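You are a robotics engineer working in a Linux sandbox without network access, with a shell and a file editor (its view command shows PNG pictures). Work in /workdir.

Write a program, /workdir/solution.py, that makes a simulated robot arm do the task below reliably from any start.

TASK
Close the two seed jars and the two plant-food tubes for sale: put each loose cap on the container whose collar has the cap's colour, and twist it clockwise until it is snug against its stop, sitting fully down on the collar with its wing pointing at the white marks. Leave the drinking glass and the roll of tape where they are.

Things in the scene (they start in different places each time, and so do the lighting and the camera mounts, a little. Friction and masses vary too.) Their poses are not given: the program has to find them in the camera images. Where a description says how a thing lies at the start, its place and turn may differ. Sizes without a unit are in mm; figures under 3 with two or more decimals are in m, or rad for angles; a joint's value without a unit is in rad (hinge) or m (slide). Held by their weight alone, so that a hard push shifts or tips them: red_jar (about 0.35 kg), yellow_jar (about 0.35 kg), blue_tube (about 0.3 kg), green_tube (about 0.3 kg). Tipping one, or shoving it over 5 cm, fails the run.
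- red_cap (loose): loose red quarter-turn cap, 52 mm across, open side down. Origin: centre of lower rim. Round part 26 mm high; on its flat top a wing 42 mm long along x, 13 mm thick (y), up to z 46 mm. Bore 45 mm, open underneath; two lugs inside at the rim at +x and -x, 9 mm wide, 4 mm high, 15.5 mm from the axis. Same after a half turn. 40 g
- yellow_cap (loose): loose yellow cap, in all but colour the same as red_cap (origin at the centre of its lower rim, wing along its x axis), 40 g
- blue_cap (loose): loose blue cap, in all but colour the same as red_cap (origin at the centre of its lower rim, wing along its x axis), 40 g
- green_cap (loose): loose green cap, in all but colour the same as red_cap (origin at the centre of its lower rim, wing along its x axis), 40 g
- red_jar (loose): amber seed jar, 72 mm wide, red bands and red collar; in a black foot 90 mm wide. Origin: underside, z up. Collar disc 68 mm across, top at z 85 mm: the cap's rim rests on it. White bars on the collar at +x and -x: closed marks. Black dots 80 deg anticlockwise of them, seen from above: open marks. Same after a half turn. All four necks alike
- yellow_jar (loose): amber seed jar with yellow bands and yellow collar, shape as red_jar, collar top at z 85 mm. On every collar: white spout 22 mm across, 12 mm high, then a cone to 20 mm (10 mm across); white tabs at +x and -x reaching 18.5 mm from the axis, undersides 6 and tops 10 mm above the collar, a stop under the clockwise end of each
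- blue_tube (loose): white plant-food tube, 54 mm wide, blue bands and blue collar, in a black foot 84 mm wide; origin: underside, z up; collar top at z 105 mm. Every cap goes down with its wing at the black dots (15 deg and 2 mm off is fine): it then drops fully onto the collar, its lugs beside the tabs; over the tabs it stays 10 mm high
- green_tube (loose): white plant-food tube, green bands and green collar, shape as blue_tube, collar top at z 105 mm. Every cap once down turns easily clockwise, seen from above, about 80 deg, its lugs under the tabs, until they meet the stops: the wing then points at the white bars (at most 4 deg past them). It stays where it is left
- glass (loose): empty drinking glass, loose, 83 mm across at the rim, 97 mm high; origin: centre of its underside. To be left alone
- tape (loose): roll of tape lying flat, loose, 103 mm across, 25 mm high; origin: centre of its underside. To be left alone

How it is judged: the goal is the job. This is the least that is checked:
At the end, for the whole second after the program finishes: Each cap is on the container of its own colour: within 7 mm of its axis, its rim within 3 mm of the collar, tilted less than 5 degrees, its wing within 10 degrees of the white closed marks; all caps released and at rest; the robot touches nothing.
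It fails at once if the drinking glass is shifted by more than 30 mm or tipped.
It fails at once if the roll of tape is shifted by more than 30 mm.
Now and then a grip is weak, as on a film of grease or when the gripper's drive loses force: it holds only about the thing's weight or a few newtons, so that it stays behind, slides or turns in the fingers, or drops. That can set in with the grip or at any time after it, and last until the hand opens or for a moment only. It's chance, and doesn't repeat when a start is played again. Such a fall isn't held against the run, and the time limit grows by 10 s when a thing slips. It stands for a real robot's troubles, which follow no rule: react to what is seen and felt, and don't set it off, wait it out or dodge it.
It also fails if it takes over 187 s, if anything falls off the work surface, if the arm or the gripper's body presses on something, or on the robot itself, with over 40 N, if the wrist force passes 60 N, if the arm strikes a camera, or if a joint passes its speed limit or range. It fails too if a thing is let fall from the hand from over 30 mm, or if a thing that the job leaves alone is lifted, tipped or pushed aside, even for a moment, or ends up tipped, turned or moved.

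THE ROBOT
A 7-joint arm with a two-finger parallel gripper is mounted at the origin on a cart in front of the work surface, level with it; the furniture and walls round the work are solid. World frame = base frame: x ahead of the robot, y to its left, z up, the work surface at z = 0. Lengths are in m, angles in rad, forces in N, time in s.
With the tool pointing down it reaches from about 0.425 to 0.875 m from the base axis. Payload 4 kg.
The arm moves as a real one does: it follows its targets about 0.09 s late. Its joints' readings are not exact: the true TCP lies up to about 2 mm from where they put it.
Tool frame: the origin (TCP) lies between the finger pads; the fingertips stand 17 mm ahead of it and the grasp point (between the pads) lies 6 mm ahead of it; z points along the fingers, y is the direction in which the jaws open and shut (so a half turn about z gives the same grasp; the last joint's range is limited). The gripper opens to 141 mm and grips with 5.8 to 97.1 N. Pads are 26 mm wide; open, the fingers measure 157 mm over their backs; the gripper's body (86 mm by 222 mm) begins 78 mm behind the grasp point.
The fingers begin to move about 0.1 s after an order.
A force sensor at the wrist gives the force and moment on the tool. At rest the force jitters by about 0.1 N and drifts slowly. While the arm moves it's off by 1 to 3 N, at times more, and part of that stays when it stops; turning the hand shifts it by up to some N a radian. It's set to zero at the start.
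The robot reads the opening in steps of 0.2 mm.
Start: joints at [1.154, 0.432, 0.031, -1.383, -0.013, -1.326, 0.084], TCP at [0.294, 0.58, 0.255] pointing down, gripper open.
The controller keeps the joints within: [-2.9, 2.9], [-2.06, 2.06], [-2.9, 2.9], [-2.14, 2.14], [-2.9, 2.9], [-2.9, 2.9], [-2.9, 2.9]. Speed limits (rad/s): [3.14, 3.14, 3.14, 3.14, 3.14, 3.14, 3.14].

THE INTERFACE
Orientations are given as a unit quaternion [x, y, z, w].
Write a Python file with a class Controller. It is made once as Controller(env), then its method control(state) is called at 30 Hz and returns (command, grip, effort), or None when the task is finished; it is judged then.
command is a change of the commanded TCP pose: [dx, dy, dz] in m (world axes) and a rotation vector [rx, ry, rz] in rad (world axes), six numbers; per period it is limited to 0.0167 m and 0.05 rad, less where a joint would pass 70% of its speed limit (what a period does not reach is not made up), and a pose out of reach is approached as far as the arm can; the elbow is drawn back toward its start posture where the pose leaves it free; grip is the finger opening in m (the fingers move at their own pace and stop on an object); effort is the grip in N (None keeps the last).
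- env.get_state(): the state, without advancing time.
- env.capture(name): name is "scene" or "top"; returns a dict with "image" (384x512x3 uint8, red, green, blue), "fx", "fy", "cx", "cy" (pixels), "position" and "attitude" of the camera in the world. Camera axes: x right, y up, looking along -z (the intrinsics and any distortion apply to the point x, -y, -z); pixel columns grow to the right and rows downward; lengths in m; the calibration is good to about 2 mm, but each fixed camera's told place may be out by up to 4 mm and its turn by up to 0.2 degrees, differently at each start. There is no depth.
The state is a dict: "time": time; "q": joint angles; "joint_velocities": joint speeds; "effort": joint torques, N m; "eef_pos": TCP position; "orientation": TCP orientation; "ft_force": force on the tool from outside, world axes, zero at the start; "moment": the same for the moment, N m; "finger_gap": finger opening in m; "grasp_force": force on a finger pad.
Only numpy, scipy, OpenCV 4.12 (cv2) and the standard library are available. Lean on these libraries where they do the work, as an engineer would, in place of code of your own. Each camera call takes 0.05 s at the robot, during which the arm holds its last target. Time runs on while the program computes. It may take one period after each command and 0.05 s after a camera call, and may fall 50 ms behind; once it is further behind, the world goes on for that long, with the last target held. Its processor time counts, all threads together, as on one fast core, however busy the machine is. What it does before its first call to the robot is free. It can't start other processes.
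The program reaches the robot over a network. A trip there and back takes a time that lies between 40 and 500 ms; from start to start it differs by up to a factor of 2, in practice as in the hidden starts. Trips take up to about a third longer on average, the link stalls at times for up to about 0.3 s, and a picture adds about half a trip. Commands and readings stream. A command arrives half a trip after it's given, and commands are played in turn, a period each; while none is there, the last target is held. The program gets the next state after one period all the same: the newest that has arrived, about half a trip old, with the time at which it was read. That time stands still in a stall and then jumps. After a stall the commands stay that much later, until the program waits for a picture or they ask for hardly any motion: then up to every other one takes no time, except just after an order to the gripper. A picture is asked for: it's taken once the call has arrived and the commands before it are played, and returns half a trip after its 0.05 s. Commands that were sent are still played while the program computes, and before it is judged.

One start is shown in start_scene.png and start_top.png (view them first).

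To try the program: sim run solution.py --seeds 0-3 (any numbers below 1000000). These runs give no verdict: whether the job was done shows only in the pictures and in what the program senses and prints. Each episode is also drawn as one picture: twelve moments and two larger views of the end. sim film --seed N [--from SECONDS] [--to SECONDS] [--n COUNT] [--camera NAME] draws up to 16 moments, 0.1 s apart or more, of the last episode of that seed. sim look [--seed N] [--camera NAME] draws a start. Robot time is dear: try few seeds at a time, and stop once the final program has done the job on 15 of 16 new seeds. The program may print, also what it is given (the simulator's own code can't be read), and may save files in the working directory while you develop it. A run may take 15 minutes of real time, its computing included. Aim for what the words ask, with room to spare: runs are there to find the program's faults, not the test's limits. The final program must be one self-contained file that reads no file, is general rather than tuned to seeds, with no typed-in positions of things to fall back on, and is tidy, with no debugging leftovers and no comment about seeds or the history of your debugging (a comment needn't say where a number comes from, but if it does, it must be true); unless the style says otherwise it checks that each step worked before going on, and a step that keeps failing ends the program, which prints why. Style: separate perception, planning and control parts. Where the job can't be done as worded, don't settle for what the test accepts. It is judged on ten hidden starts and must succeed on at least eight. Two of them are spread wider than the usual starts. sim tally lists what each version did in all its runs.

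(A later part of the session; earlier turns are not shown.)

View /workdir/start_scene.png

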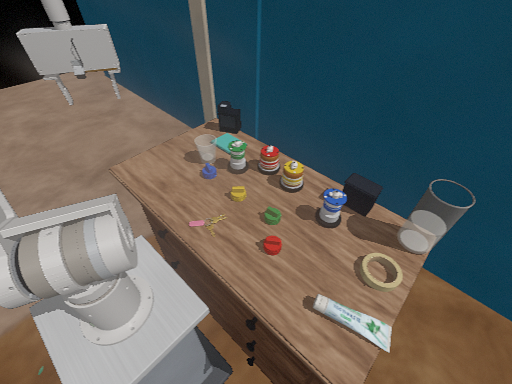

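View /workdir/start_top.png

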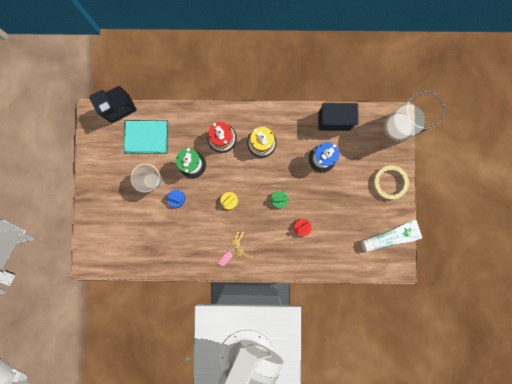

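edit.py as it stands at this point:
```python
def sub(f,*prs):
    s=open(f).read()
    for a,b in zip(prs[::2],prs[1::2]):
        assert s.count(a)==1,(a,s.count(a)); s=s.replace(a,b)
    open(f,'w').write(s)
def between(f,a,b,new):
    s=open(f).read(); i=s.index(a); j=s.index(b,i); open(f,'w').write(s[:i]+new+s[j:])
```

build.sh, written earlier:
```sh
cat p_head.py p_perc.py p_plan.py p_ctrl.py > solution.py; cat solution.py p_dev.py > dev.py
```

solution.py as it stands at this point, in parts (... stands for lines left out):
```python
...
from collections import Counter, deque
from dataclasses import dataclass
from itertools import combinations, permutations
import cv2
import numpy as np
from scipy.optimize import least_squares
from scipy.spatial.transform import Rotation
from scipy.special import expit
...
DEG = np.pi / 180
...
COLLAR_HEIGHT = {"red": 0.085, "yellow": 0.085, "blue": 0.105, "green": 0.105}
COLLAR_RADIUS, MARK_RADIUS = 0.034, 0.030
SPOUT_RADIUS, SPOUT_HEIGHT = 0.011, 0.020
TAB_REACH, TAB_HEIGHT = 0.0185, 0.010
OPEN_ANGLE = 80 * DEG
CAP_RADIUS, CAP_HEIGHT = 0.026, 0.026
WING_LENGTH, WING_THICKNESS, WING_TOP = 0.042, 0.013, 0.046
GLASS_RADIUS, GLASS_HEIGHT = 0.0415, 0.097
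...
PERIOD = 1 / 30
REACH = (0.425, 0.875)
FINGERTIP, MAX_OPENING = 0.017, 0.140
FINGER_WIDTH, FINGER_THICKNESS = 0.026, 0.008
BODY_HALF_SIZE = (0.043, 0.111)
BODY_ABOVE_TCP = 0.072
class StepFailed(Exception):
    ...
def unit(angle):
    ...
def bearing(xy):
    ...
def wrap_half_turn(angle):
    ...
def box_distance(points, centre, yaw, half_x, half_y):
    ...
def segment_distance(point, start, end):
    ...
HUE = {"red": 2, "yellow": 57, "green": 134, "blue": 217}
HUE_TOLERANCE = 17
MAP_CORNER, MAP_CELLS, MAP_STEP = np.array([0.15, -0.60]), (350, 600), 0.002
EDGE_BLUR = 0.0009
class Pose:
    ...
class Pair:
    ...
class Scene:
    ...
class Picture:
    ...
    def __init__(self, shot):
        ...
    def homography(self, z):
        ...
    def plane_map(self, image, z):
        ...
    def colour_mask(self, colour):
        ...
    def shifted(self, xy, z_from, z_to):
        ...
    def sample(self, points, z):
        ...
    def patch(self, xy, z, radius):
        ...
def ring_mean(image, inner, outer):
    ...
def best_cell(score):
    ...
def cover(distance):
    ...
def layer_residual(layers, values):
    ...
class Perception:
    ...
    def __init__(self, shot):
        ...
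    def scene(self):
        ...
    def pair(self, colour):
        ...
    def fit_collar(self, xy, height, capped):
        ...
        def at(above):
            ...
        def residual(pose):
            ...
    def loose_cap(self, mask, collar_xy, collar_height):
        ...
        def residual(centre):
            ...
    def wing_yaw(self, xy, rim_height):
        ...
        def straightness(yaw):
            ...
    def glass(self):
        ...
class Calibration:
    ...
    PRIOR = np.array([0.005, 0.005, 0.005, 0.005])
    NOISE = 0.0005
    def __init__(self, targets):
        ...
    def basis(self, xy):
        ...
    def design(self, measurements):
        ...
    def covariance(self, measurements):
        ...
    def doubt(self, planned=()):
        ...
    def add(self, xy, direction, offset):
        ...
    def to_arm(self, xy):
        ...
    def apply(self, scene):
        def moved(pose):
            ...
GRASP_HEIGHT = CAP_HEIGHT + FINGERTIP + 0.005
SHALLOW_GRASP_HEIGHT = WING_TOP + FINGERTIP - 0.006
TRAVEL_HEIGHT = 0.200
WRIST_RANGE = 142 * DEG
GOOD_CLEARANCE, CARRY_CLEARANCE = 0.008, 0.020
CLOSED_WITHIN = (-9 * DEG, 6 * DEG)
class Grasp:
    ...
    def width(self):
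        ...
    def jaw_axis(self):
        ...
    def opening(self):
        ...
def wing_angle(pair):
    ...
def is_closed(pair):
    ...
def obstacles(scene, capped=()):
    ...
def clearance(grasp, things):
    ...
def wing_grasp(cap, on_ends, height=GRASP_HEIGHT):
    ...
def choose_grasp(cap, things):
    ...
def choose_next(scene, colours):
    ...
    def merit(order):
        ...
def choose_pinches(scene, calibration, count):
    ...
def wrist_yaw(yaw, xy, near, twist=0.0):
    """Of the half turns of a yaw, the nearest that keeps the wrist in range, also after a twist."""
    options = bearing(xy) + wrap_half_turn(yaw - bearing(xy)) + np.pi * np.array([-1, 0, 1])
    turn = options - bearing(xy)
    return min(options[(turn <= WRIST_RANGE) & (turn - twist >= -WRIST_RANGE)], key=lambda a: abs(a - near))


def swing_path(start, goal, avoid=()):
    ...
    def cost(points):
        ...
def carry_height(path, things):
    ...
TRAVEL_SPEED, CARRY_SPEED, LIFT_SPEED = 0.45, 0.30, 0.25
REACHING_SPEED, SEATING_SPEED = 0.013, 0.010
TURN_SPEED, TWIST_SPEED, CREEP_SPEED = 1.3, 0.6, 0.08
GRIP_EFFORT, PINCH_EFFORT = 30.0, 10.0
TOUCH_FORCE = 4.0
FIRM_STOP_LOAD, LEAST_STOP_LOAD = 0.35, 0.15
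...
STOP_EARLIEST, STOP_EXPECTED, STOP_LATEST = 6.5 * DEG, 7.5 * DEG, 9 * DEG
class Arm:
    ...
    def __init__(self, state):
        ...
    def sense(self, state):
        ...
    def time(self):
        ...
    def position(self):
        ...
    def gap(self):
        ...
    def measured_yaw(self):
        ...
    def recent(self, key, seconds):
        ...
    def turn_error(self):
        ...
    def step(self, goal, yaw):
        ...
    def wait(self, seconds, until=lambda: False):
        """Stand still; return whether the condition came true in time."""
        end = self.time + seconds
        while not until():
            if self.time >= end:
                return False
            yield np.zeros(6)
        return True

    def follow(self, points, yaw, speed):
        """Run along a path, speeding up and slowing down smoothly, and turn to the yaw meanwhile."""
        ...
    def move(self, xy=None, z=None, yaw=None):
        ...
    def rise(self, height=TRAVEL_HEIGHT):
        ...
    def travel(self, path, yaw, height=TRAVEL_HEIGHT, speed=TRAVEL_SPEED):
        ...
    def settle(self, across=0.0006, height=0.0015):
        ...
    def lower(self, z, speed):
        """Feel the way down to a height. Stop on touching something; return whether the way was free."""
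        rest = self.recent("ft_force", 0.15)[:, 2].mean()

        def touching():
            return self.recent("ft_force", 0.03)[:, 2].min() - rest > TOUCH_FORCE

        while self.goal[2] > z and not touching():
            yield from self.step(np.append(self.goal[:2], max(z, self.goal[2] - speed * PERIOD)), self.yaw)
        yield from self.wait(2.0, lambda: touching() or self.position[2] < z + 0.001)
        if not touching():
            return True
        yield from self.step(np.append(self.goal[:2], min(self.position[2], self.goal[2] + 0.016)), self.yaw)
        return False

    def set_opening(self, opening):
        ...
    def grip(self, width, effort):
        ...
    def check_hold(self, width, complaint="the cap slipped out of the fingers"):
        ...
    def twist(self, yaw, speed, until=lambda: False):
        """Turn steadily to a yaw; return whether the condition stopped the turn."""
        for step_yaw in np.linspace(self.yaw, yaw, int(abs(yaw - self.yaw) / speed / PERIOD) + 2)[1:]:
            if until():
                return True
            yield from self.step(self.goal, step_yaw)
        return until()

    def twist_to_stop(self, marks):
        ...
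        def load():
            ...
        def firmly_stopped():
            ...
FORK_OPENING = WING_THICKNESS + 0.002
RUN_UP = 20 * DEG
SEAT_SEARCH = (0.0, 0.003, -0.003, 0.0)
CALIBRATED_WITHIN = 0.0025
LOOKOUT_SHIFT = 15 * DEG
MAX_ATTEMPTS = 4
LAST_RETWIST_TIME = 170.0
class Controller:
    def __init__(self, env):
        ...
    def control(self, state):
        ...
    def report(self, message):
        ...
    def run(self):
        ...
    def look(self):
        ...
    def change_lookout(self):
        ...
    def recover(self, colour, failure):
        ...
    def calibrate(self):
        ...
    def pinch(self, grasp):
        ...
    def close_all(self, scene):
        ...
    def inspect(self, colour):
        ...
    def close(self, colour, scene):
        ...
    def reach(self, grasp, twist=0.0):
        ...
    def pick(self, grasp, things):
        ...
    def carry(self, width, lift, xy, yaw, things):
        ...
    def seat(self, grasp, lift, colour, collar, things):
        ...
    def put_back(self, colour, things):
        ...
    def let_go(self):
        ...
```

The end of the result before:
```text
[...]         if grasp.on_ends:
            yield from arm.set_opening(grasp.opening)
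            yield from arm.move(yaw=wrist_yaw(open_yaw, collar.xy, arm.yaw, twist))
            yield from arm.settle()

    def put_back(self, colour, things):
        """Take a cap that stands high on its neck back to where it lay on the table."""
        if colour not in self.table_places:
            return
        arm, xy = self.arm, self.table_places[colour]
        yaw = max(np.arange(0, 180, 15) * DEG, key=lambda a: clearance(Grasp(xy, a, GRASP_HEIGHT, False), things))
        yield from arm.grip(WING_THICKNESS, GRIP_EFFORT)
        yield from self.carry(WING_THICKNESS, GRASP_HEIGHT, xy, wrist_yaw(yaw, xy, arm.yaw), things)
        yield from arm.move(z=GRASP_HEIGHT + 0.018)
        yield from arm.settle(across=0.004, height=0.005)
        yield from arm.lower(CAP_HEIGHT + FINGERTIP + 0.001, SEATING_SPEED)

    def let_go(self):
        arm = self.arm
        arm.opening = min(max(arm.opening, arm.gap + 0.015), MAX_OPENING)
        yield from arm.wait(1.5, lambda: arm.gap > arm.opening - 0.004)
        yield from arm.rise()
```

```bash
cd /workdir; python3 - <<'E'
from edit import *
sub('p_plan.py','''    return min(options[(turn <= WRIST_RANGE) & (turn - twist >= -WRIST_RANGE)], key=lambda a: abs(a - near))
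''','''    needed = np.maximum(np.maximum(turn, twist - turn), WRIST_RANGE)
    return min(options[needed == needed.min()], key=lambda option: abs(option - near))
''')
sub('p_ctrl.py','to a yaw; return whether the condition stopped the turn.','to a yaw, or until the condition comes true.','''                return True
            yield from self.step(self.goal, step_yaw)
        return until()
''','''                return
            yield from self.step(self.goal, step_yaw)
''')
E
sh build.sh; sed -n '/^_B2=/,$p' inj.py | sed 's/def f(a,b,c)/def f(a)/; s/if s.n==4/if s.n==3/' > tail.py; cat dev.py tail.py > inj.py; sim run inj.py --seeds 7; sim run solution.py --seeds 205
```

```text
seed 7: ran (181.53 s, 1.87 s of it while the program computed)
  peaks (forces smoothed over 0.04 s; joint_speed as a share of its limit): {'wrist_N': 19.56, 'joint_speed': 0.49}
  printed:
      36.0 s  camera matched to the arm within about 1.5 mm
    inject offset
      47.0 s  red cap stands 10 mm high
      50.5 s  red cap stands 10 mm high
      62.0 s  red cap is closed, wing 2 deg past the marks
    inject yaw
      73.3 s  yellow cap stands 10 mm high
      76.7 s  yellow cap stands 10 mm high
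      79.9 s  yellow cap stands 10 mm high
      82.2 s  yellow cap stands 10 mm high
      90.8 s  yellow cap: it did not go down onto the collar
    inject short twist
     117.0 s  yellow cap: its wing does not point at the white marks
     136.1 s  yellow cap is closed, wing 2 deg past the marks
     158.1 s  green cap is closed, wing 2 deg past the marks
     180.0 s  blue cap is closed, wing 3 deg past the marks
     180.0 s  done: all four containers are closed
    /workdir/data/r2235.pkl [[0.2, 0.8], [0.3, 0.1], [-0.2, 1.0], [0.0, 0.3]] r[W-3.0] y[W-1.3] g[W-1.6] b[W-2.7]
seed 7 drawn, picture: /workdir/pics/film_47_7.png
1 run
seed 205: ran (143.32 s, 0.97 s of it while the program computed)
  peaks (forces smoothed over 0.04 s; joint_speed as a share of its limit): {'wrist_N': 8.85, 'joint_speed': 0.61}
  printed:
      40.5 s  camera matched to the arm within about 0.7 mm
      46.6 s  yellow cap: the cap slipped out of the fingers
      71.5 s  yellow cap is closed, wing 3 deg past the marks
      93.8 s  green cap is closed, wing 3 deg past the marks
     118.2 s  red cap is closed, wing -2 deg past the marks
     141.8 s  blue cap is closed, wing 2 deg past the marks
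     141.8 s  done: all four containers are closed
seed 205 drawn, picture: /workdir/pics/film_48_205.png
1 run
```

```bash
cd /workdir; md5sum solution.py; sim run solution.py --seeds 300-307 | tee f1.txt | grep -v drawn
```

```text
ba12f94316d824826ae7361cdbf30818  solution.py
seed 300: ran (145.58 s, 1.21 s of it while the program computed)
  peaks (forces smoothed over 0.04 s; joint_speed as a share of its limit): {'wrist_N': 8.0, 'joint_speed': 0.61}
  printed:
      37.6 s  camera matched to the arm within about 0.7 mm
      60.5 s  red cap is closed, wing 5 deg past the marks
      82.2 s  yellow cap is closed, wing 1 deg past the marks
      90.4 s  green cap: the cap slipped out of the fingers
     119.0 s  green cap is closed, wing 2 deg past the marks
     144.1 s  blue cap is closed, wing 5 deg past the marks
     144.1 s  done: all four containers are closed
seed 301: ran (125.76 s, 1.03 s of it while the program computed)
  peaks (forces smoothed over 0.04 s; joint_speed as a share of its limit): {'wrist_N': 3.91, 'joint_speed': 0.3}
  printed:
      37.1 s  camera matched to the arm within about 0.8 mm
      58.9 s  yellow cap is closed, wing -1 deg past the marks
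      78.6 s  green cap is closed, wing 4 deg past the marks
     102.4 s  blue cap is closed, wing 5 deg past the marks
     124.2 s  red cap is closed, wing 3 deg past the marks
     124.2 s  done: all four containers are closed
seed 302: ran (137.22 s, 0.98 s of it while the program computed)
  peaks (forces smoothed over 0.04 s; joint_speed as a share of its limit): {'wrist_N': 6.78, 'joint_speed': 0.42}
  printed:
      40.8 s  camera matched to the arm within about 0.9 mm
      63.2 s  red cap is closed, wing 3 deg past the marks
      89.2 s  green cap is closed, wing 4 deg past the marks
     112.3 s  blue cap is closed, wing 3 deg past the marks
     135.7 s  yellow cap is closed, wing 1 deg past the marks
     135.7 s  done: all four containers are closed
seed 303: ran (125.01 s, 1.0 s of it while the program computed)
  peaks (forces smoothed over 0.04 s; joint_speed as a share of its limit): {'wrist_N': 3.2, 'joint_speed': 0.48}
  printed:
      36.3 s  camera matched to the arm within about 1.0 mm
      60.9 s  red cap is closed, wing 2 deg past the marks
      81.6 s  yellow cap is closed, wing 2 deg past the marks
     103.3 s  green cap is closed, wing 2 deg past the marks
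     123.5 s  blue cap is closed, wing 2 deg past the marks
     123.5 s  done: all four containers are closed
seed 304: ran (126.54 s, 0.93 s of it while the program computed)
  peaks (forces smoothed over 0.04 s; joint_speed as a share of its limit): {'wrist_N': 6.42, 'joint_speed': 0.43}
  printed:
      39.1 s  camera matched to the arm within about 0.7 mm
      64.1 s  red cap is closed, wing 3 deg past the marks
      83.2 s  green cap is closed, wing 1 deg past the marks
     104.8 s  blue cap is closed, wing 4 deg past the marks
     125.0 s  yellow cap is closed, wing 3 deg past the marks
     125.0 s  done: all four containers are closed
seed 305: ran (121.41 s, 0.95 s of it while the program computed)
  peaks (forces smoothed over 0.04 s; joint_speed as a share of its limit): {'wrist_N': 6.02, 'joint_speed': 0.43}
  printed:
      35.4 s  camera matched to the arm within about 0.8 mm
      56.8 s  red cap is closed, wing 3 deg past the marks
      77.8 s  yellow cap is closed, wing 2 deg past the marks
      98.1 s  green cap is closed, wing 4 deg past the marks
     120.0 s  blue cap is closed, wing 3 deg past the marks
     120.0 s  done: all four containers are closed
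seed 306: ran (124.32 s, 0.99 s of it while the program computed)
  peaks (forces smoothed over 0.04 s; joint_speed as a share of its limit): {'wrist_N': 3.57, 'joint_speed': 0.41}
  printed:
      38.5 s  camera matched to the arm within about 0.7 mm
      59.7 s  red cap is closed, wing 2 deg past the marks
      81.9 s  yellow cap is closed, wing 1 deg past the marks
     103.2 s  green cap is closed, wing 5 deg past the marks
     122.8 s  blue cap is closed, wing 3 deg past the marks
     122.8 s  done: all four containers are closed
seed 307: ran (127.24 s, 1.02 s of it while the program computed)
  peaks (forces smoothed over 0.04 s; joint_speed as a share of its limit): {'wrist_N': 6.21, 'joint_speed': 0.51}
  printed:
      38.9 s  camera matched to the arm within about 0.6 mm
      63.2 s  red cap is closed, wing 4 deg past the marks
      83.5 s  yellow cap is closed, wing 3 deg past the marks
     104.8 s  green cap is closed, wing 5 deg past the marks
     125.8 s  blue cap is closed, wing 1 deg past the marks
     125.8 s  done: all four containers are closed
8 run
```

```bash
cd /workdir; sim run solution.py --seeds 308-315 | tee f2.txt | grep -v drawn; python3 - <<'E'
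import re,cv2,numpy as np
fs=re.findall(r'picture: (\S+)',open('/workdir/f1.txt').read()+open('/workdir/f2.txt').read())
for k in(0,1):
    t=[]
    for f in fs[8*k:8*k+8]:
        im=cv2.imread(f); a=np.hstack([im[775:975,110:490],im[810:1010,790:1090]]); a=cv2.resize(a,None,fx=1.45,fy=1.45,interpolation=cv2.INTER_CUBIC)
        cv2.putText(a,f[-7:-4],(5,20),0,.7,(255,255,255),2); t.append(a)
    cv2.imwrite('/workdir/pics/end%d.png'%k,np.vstack([np.hstack(t[i:i+2]) for i in range(0,8,2)]))
E
sim tally
```

View /workdir/pics/end0.png

View /workdir/pics/end1.png

```text
seed 308: ran (146.02 s, 1.42 s of it while the program computed)
  peaks (forces smoothed over 0.04 s; joint_speed as a share of its limit): {'wrist_N': 6.87, 'joint_speed': 0.54}
  printed:
      37.4 s  camera matched to the arm within about 0.8 mm
      44.1 s  red cap: the cap slipped out of the fingers
      55.0 s  red cap: the cap slipped out of the fingers
      80.0 s  red cap is closed, wing 3 deg past the marks
     104.5 s  yellow cap is closed, wing 2 deg past the marks
     123.7 s  green cap is closed, wing 3 deg past the marks
     144.6 s  blue cap is closed, wing 2 deg past the marks
     144.6 s  done: all four containers are closed
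seed 309: ran (152.66 s, 1.13 s of it while the program computed)
  peaks (forces smoothed over 0.04 s; joint_speed as a share of its limit): {'wrist_N': 17.1, 'joint_speed': 0.53}
  printed:
      39.8 s  camera matched to the arm within about 1.0 mm
      51.8 s  yellow cap stands 5 mm high
      53.7 s  yellow cap stands 14 mm high
      57.4 s  yellow cap stands 5 mm high
      60.2 s  yellow cap stands 5 mm high
      70.5 s  yellow cap is closed, wing 1 deg past the marks
      94.2 s  green cap is closed, wing 3 deg past the marks
     102.2 s  red cap: the cap slipped out of the fingers
     129.7 s  red cap is closed, wing 2 deg past the marks
     151.1 s  blue cap is closed, wing 6 deg past the marks
     151.1 s  done: all four containers are closed
seed 310: ran (130.27 s, 0.97 s of it while the program computed)
  peaks (forces smoothed over 0.04 s; joint_speed as a share of its limit): {'wrist_N': 9.12, 'joint_speed': 0.51}
  printed:
      36.3 s  camera matched to the arm within about 0.9 mm
      58.6 s  red cap is closed, wing 2 deg past the marks
      86.7 s  yellow cap is closed, wing 0 deg past the marks
     107.8 s  green cap is closed, wing 2 deg past the marks
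     128.8 s  blue cap is closed, wing 1 deg past the marks
     128.8 s  done: all four containers are closed
seed 311: ran (123.22 s, 0.94 s of it while the program computed)
  peaks (forces smoothed over 0.04 s; joint_speed as a share of its limit): {'wrist_N': 14.59, 'joint_speed': 0.48}
  printed:
      37.2 s  camera matched to the arm within about 0.8 mm
      62.9 s  red cap is closed, wing 1 deg past the marks
      82.4 s  yellow cap is closed, wing 2 deg past the marks
     100.8 s  green cap is closed, wing 2 deg past the marks
     121.8 s  blue cap is closed, wing 4 deg past the marks
     121.8 s  done: all four containers are closed
seed 312: ran (124.65 s, 0.99 s of it while the program computed)
  peaks (forces smoothed over 0.04 s; joint_speed as a share of its limit): {'wrist_N': 8.6, 'joint_speed': 0.56}
  printed:
      38.2 s  camera matched to the arm within about 0.7 mm
      59.7 s  yellow cap is closed, wing 2 deg past the marks
      81.7 s  red cap is closed, wing 2 deg past the marks
      99.8 s  green cap is closed, wing 3 deg past the marks
     123.2 s  blue cap is closed, wing 3 deg past the marks
     123.2 s  done: all four containers are closed
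seed 313: ran (132.8 s, 0.89 s of it while the program computed)
  peaks (forces smoothed over 0.04 s; joint_speed as a share of its limit): {'wrist_N': 7.53, 'joint_speed': 0.53}
  printed:
      37.7 s  camera matched to the arm within about 0.8 mm
      60.3 s  red cap is closed, wing 3 deg past the marks
      82.3 s  yellow cap is closed, wing 5 deg past the marks
     107.9 s  green cap is closed, wing 1 deg past the marks
     131.3 s  blue cap is closed, wing 2 deg past the marks
     131.3 s  done: all four containers are closed
seed 314: ran (122.68 s, 0.97 s of it while the program computed)
  peaks (forces smoothed over 0.04 s; joint_speed as a share of its limit): {'wrist_N': 6.21, 'joint_speed': 0.45}
  printed:
      36.4 s  camera matched to the arm within about 1.3 mm
      56.3 s  red cap is closed, wing 4 deg past the marks
      75.4 s  yellow cap is closed, wing 0 deg past the marks
      99.7 s  green cap is closed, wing 2 deg past the marks
     121.2 s  blue cap is closed, wing 3 deg past the marks
     121.2 s  done: all four containers are closed
seed 315: ran (124.73 s, 0.92 s of it while the program computed)
  peaks (forces smoothed over 0.04 s; joint_speed as a share of its limit): {'wrist_N': 4.53, 'joint_speed': 0.55}
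  printed:
      37.7 s  camera matched to the arm within about 0.7 mm
      59.7 s  red cap is closed, wing 1 deg past the marks
      82.8 s  yellow cap is closed, wing 2 deg past the marks
     102.2 s  green cap is closed, wing 2 deg past the marks
     123.3 s  blue cap is closed, wing 3 deg past the marks
     123.3 s  done: all four containers are closed
8 run
version 1, probe.py: 8 runs, on seeds 0-7; peak wrist force 0 N, highest fall 0 mm, largest shift of a thing to be left alone 0 mm
version 2, exp1.py: 1 runs, on seeds 2; peak wrist force 22 N, highest fall 1 mm, largest shift of a thing to be left alone 0 mm
version 3, dev.py: 2 runs, on seeds 0-1; peak wrist force 9 N, highest fall 0 mm, largest shift of a thing to be left alone 0 mm
version 4, dev.py: 12 runs, on seeds 0-11; peak wrist force 20 N, highest fall 0 mm, largest shift of a thing to be left alone 0 mm
version 5, inj.py: 1 runs, on seeds 6; peak wrist force 29 N, highest fall 0 mm, largest shift of a thing to be left alone 0 mm
version 6, dev.py: 2 runs, on seeds 4,11; peak wrist force 11 N, highest fall 0 mm, largest shift of a thing to be left alone 0 mm
version 7, solution.py: 8 runs, on seeds 100-107; peak wrist force 21 N, highest fall 0 mm, largest shift of a thing to be left alone 0 mm
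version 8, dev.py: 2 runs, on seeds 102,106; peak wrist force 14 N, highest fall 0 mm, largest shift of a thing to be left alone 0 mm
version 9, solution.py: 9 runs, on seeds 106,200-207; peak wrist force 50 N, highest fall 1 mm, largest shift of a thing to be left alone 0 mm
version 10, dev.py: 1 runs, on seeds 205; peak wrist force 50 N, highest fall 2 mm, largest shift of a thing to be left alone 0 mm
version 11, inj.py: 1 runs, on seeds 7; peak wrist force 20 N, highest fall 0 mm, largest shift of a thing to be left alone 0 mm
version 12, solution.py as it stands: 17 runs, on seeds 205,300-315; peak wrist force 17 N, highest fall 0 mm, largest shift of a thing to be left alone 0 mm
```

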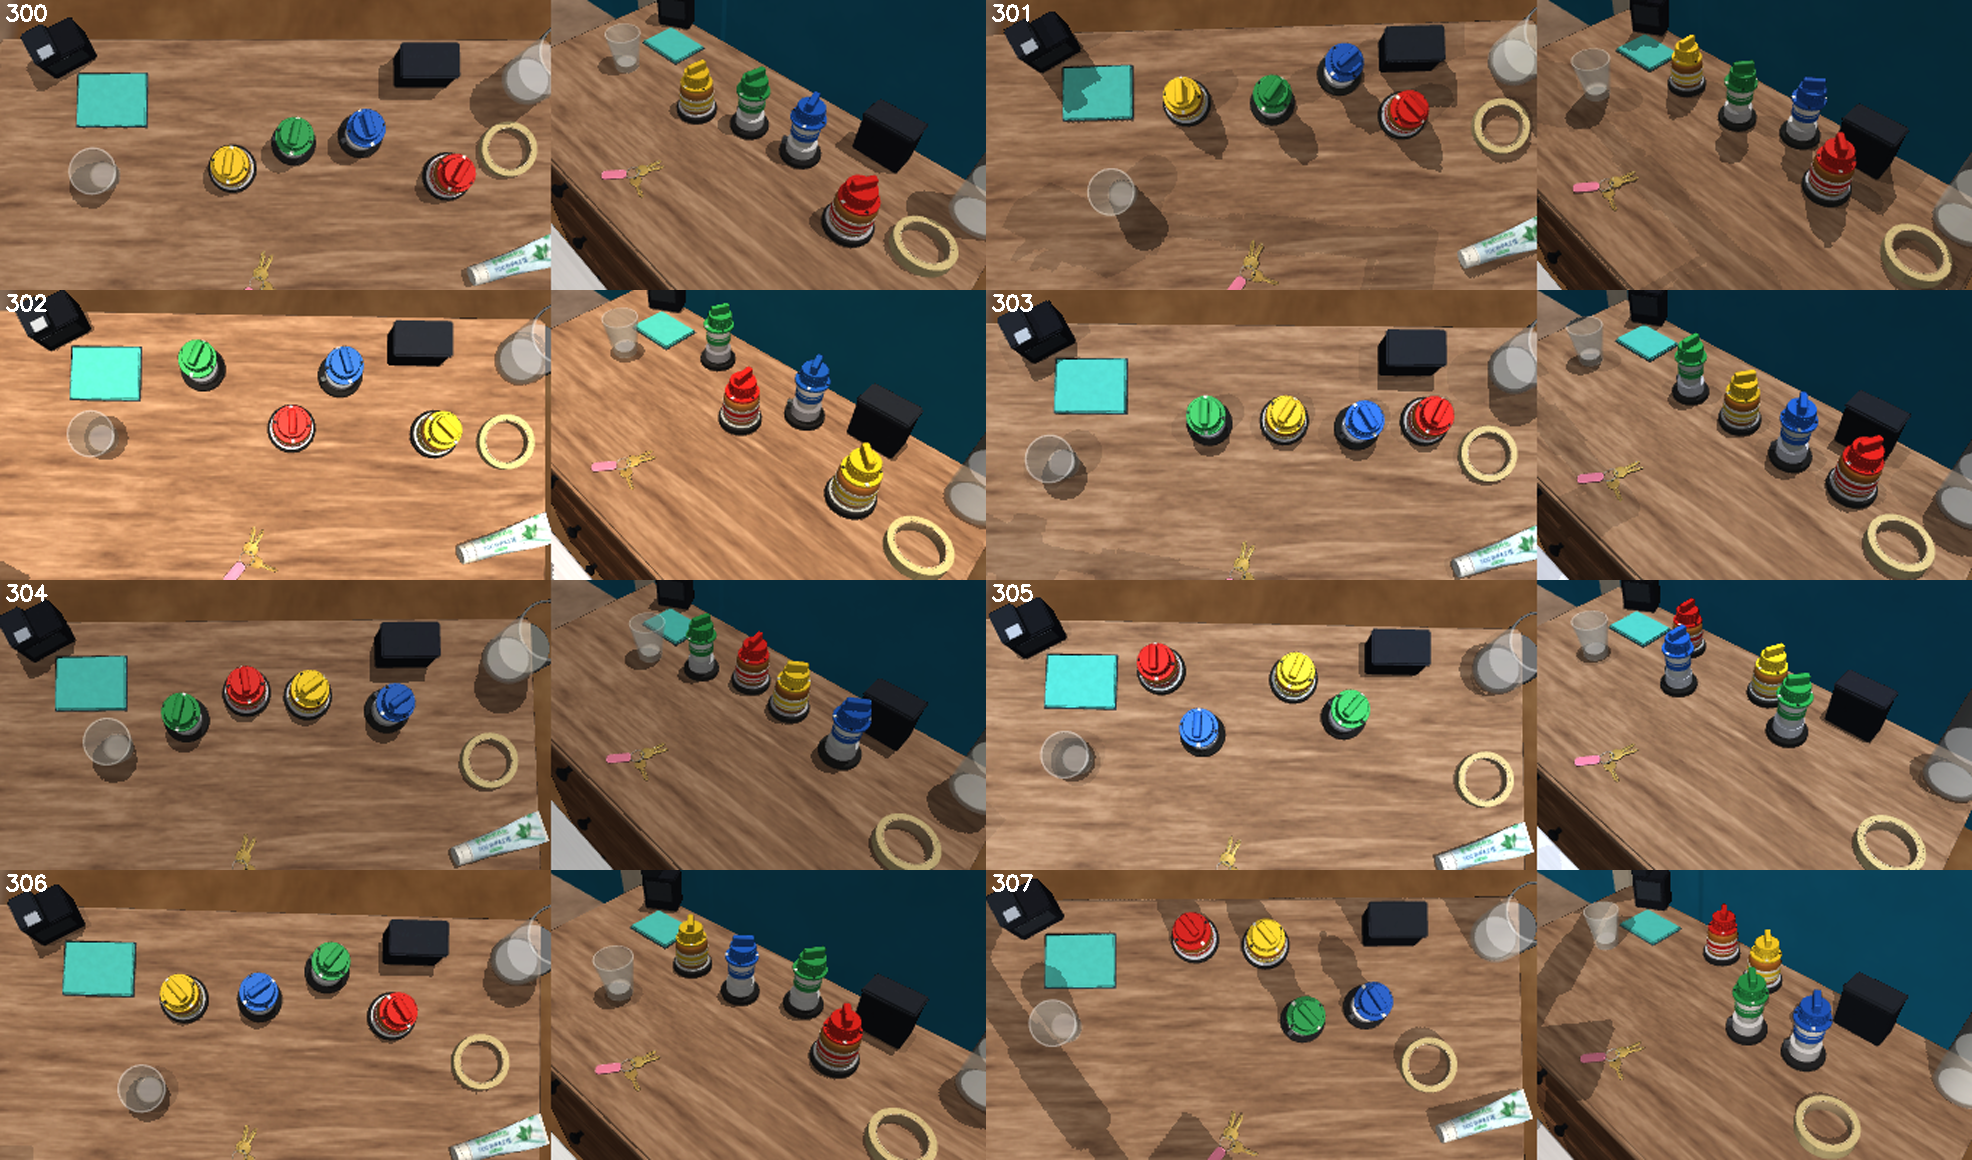

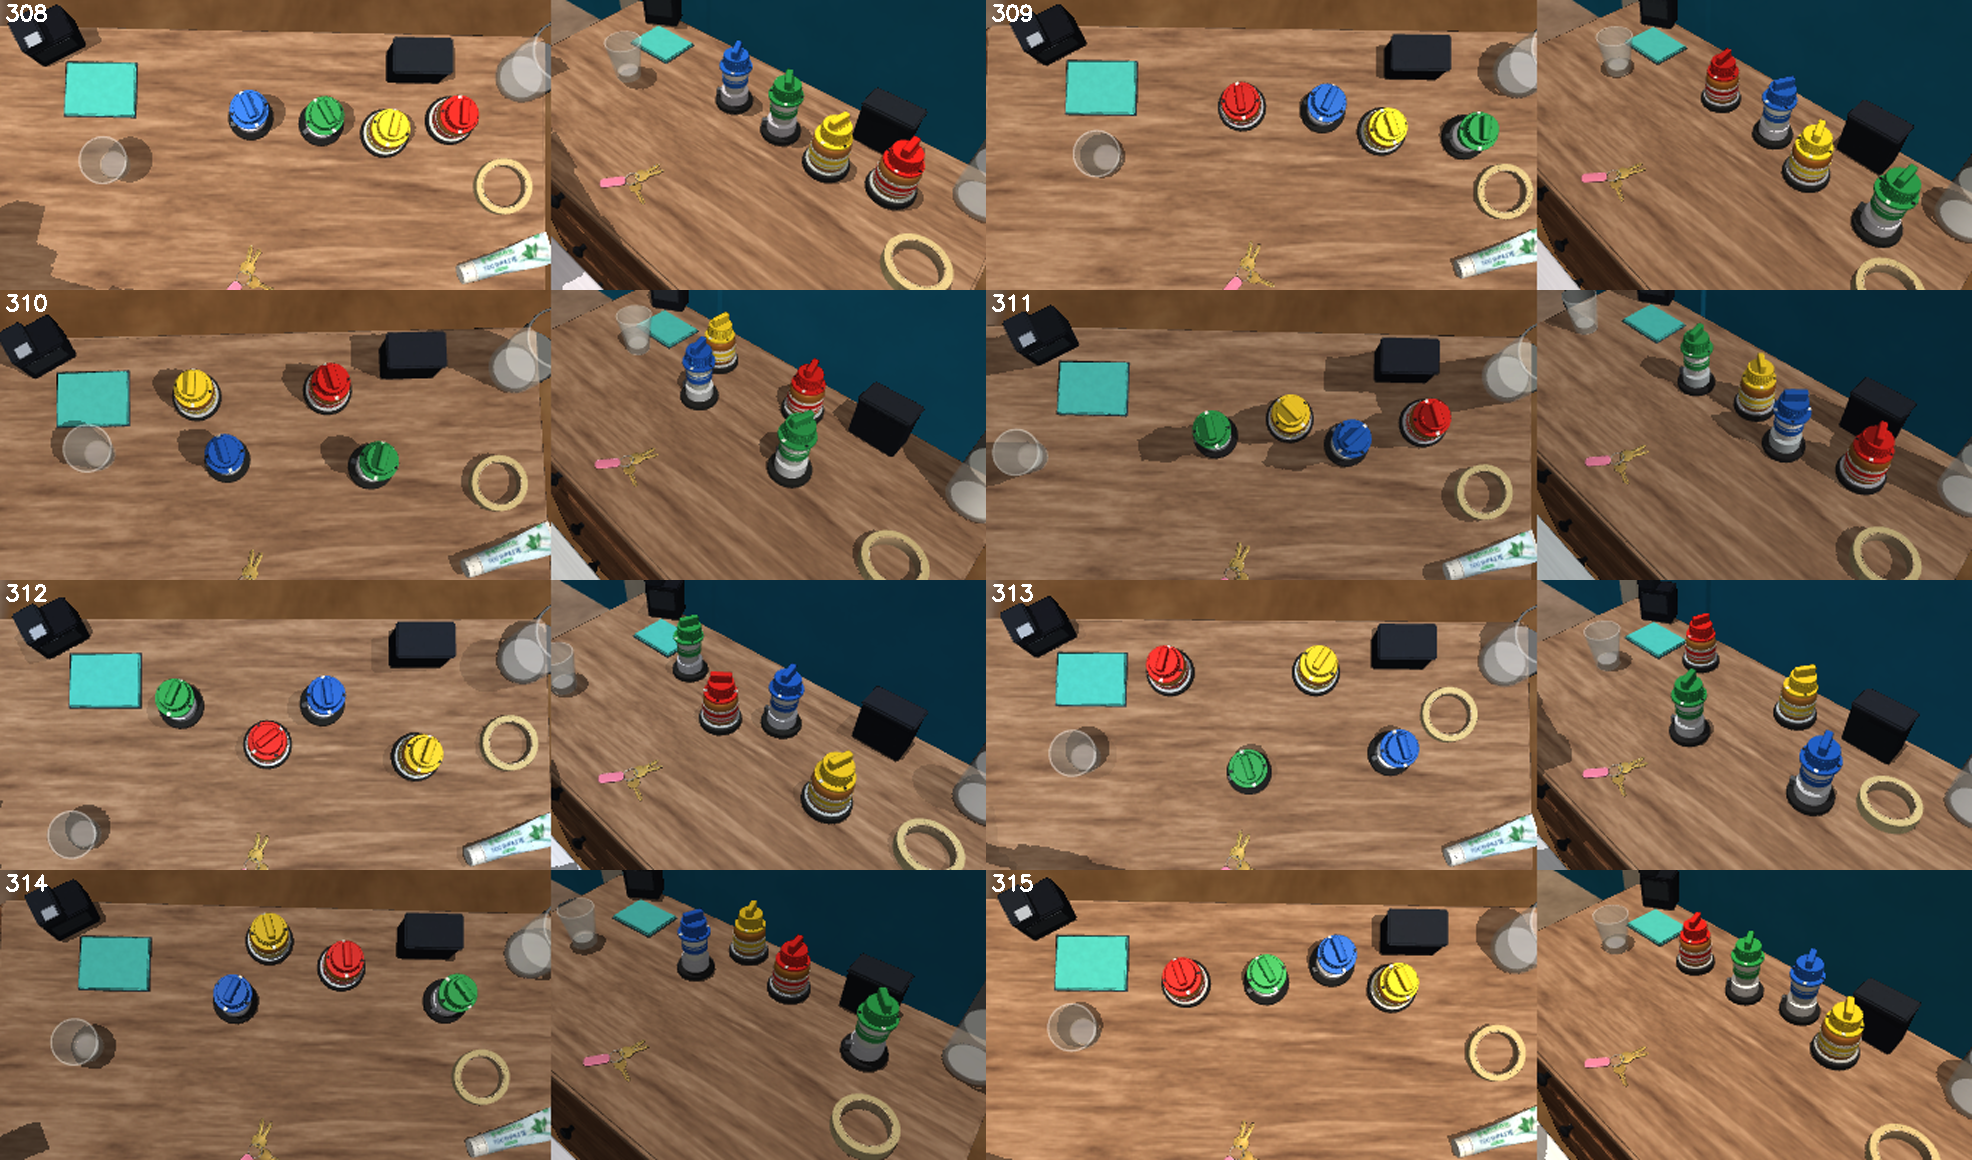

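```bash
cd /workdir; mkdir dev_files; for f in *; do case $f in solution.py|start_*|pics|dev_files) ;; *) mv $f dev_files/;; esac; done; md5sum solution.py; ls; grep -n -i -E "seed|pickle|open\(" solution.py
```

```text
ba12f94316d824826ae7361cdbf30818  solution.py
dev_files
pics
solution.py
start_scene.png
start_top.png
```

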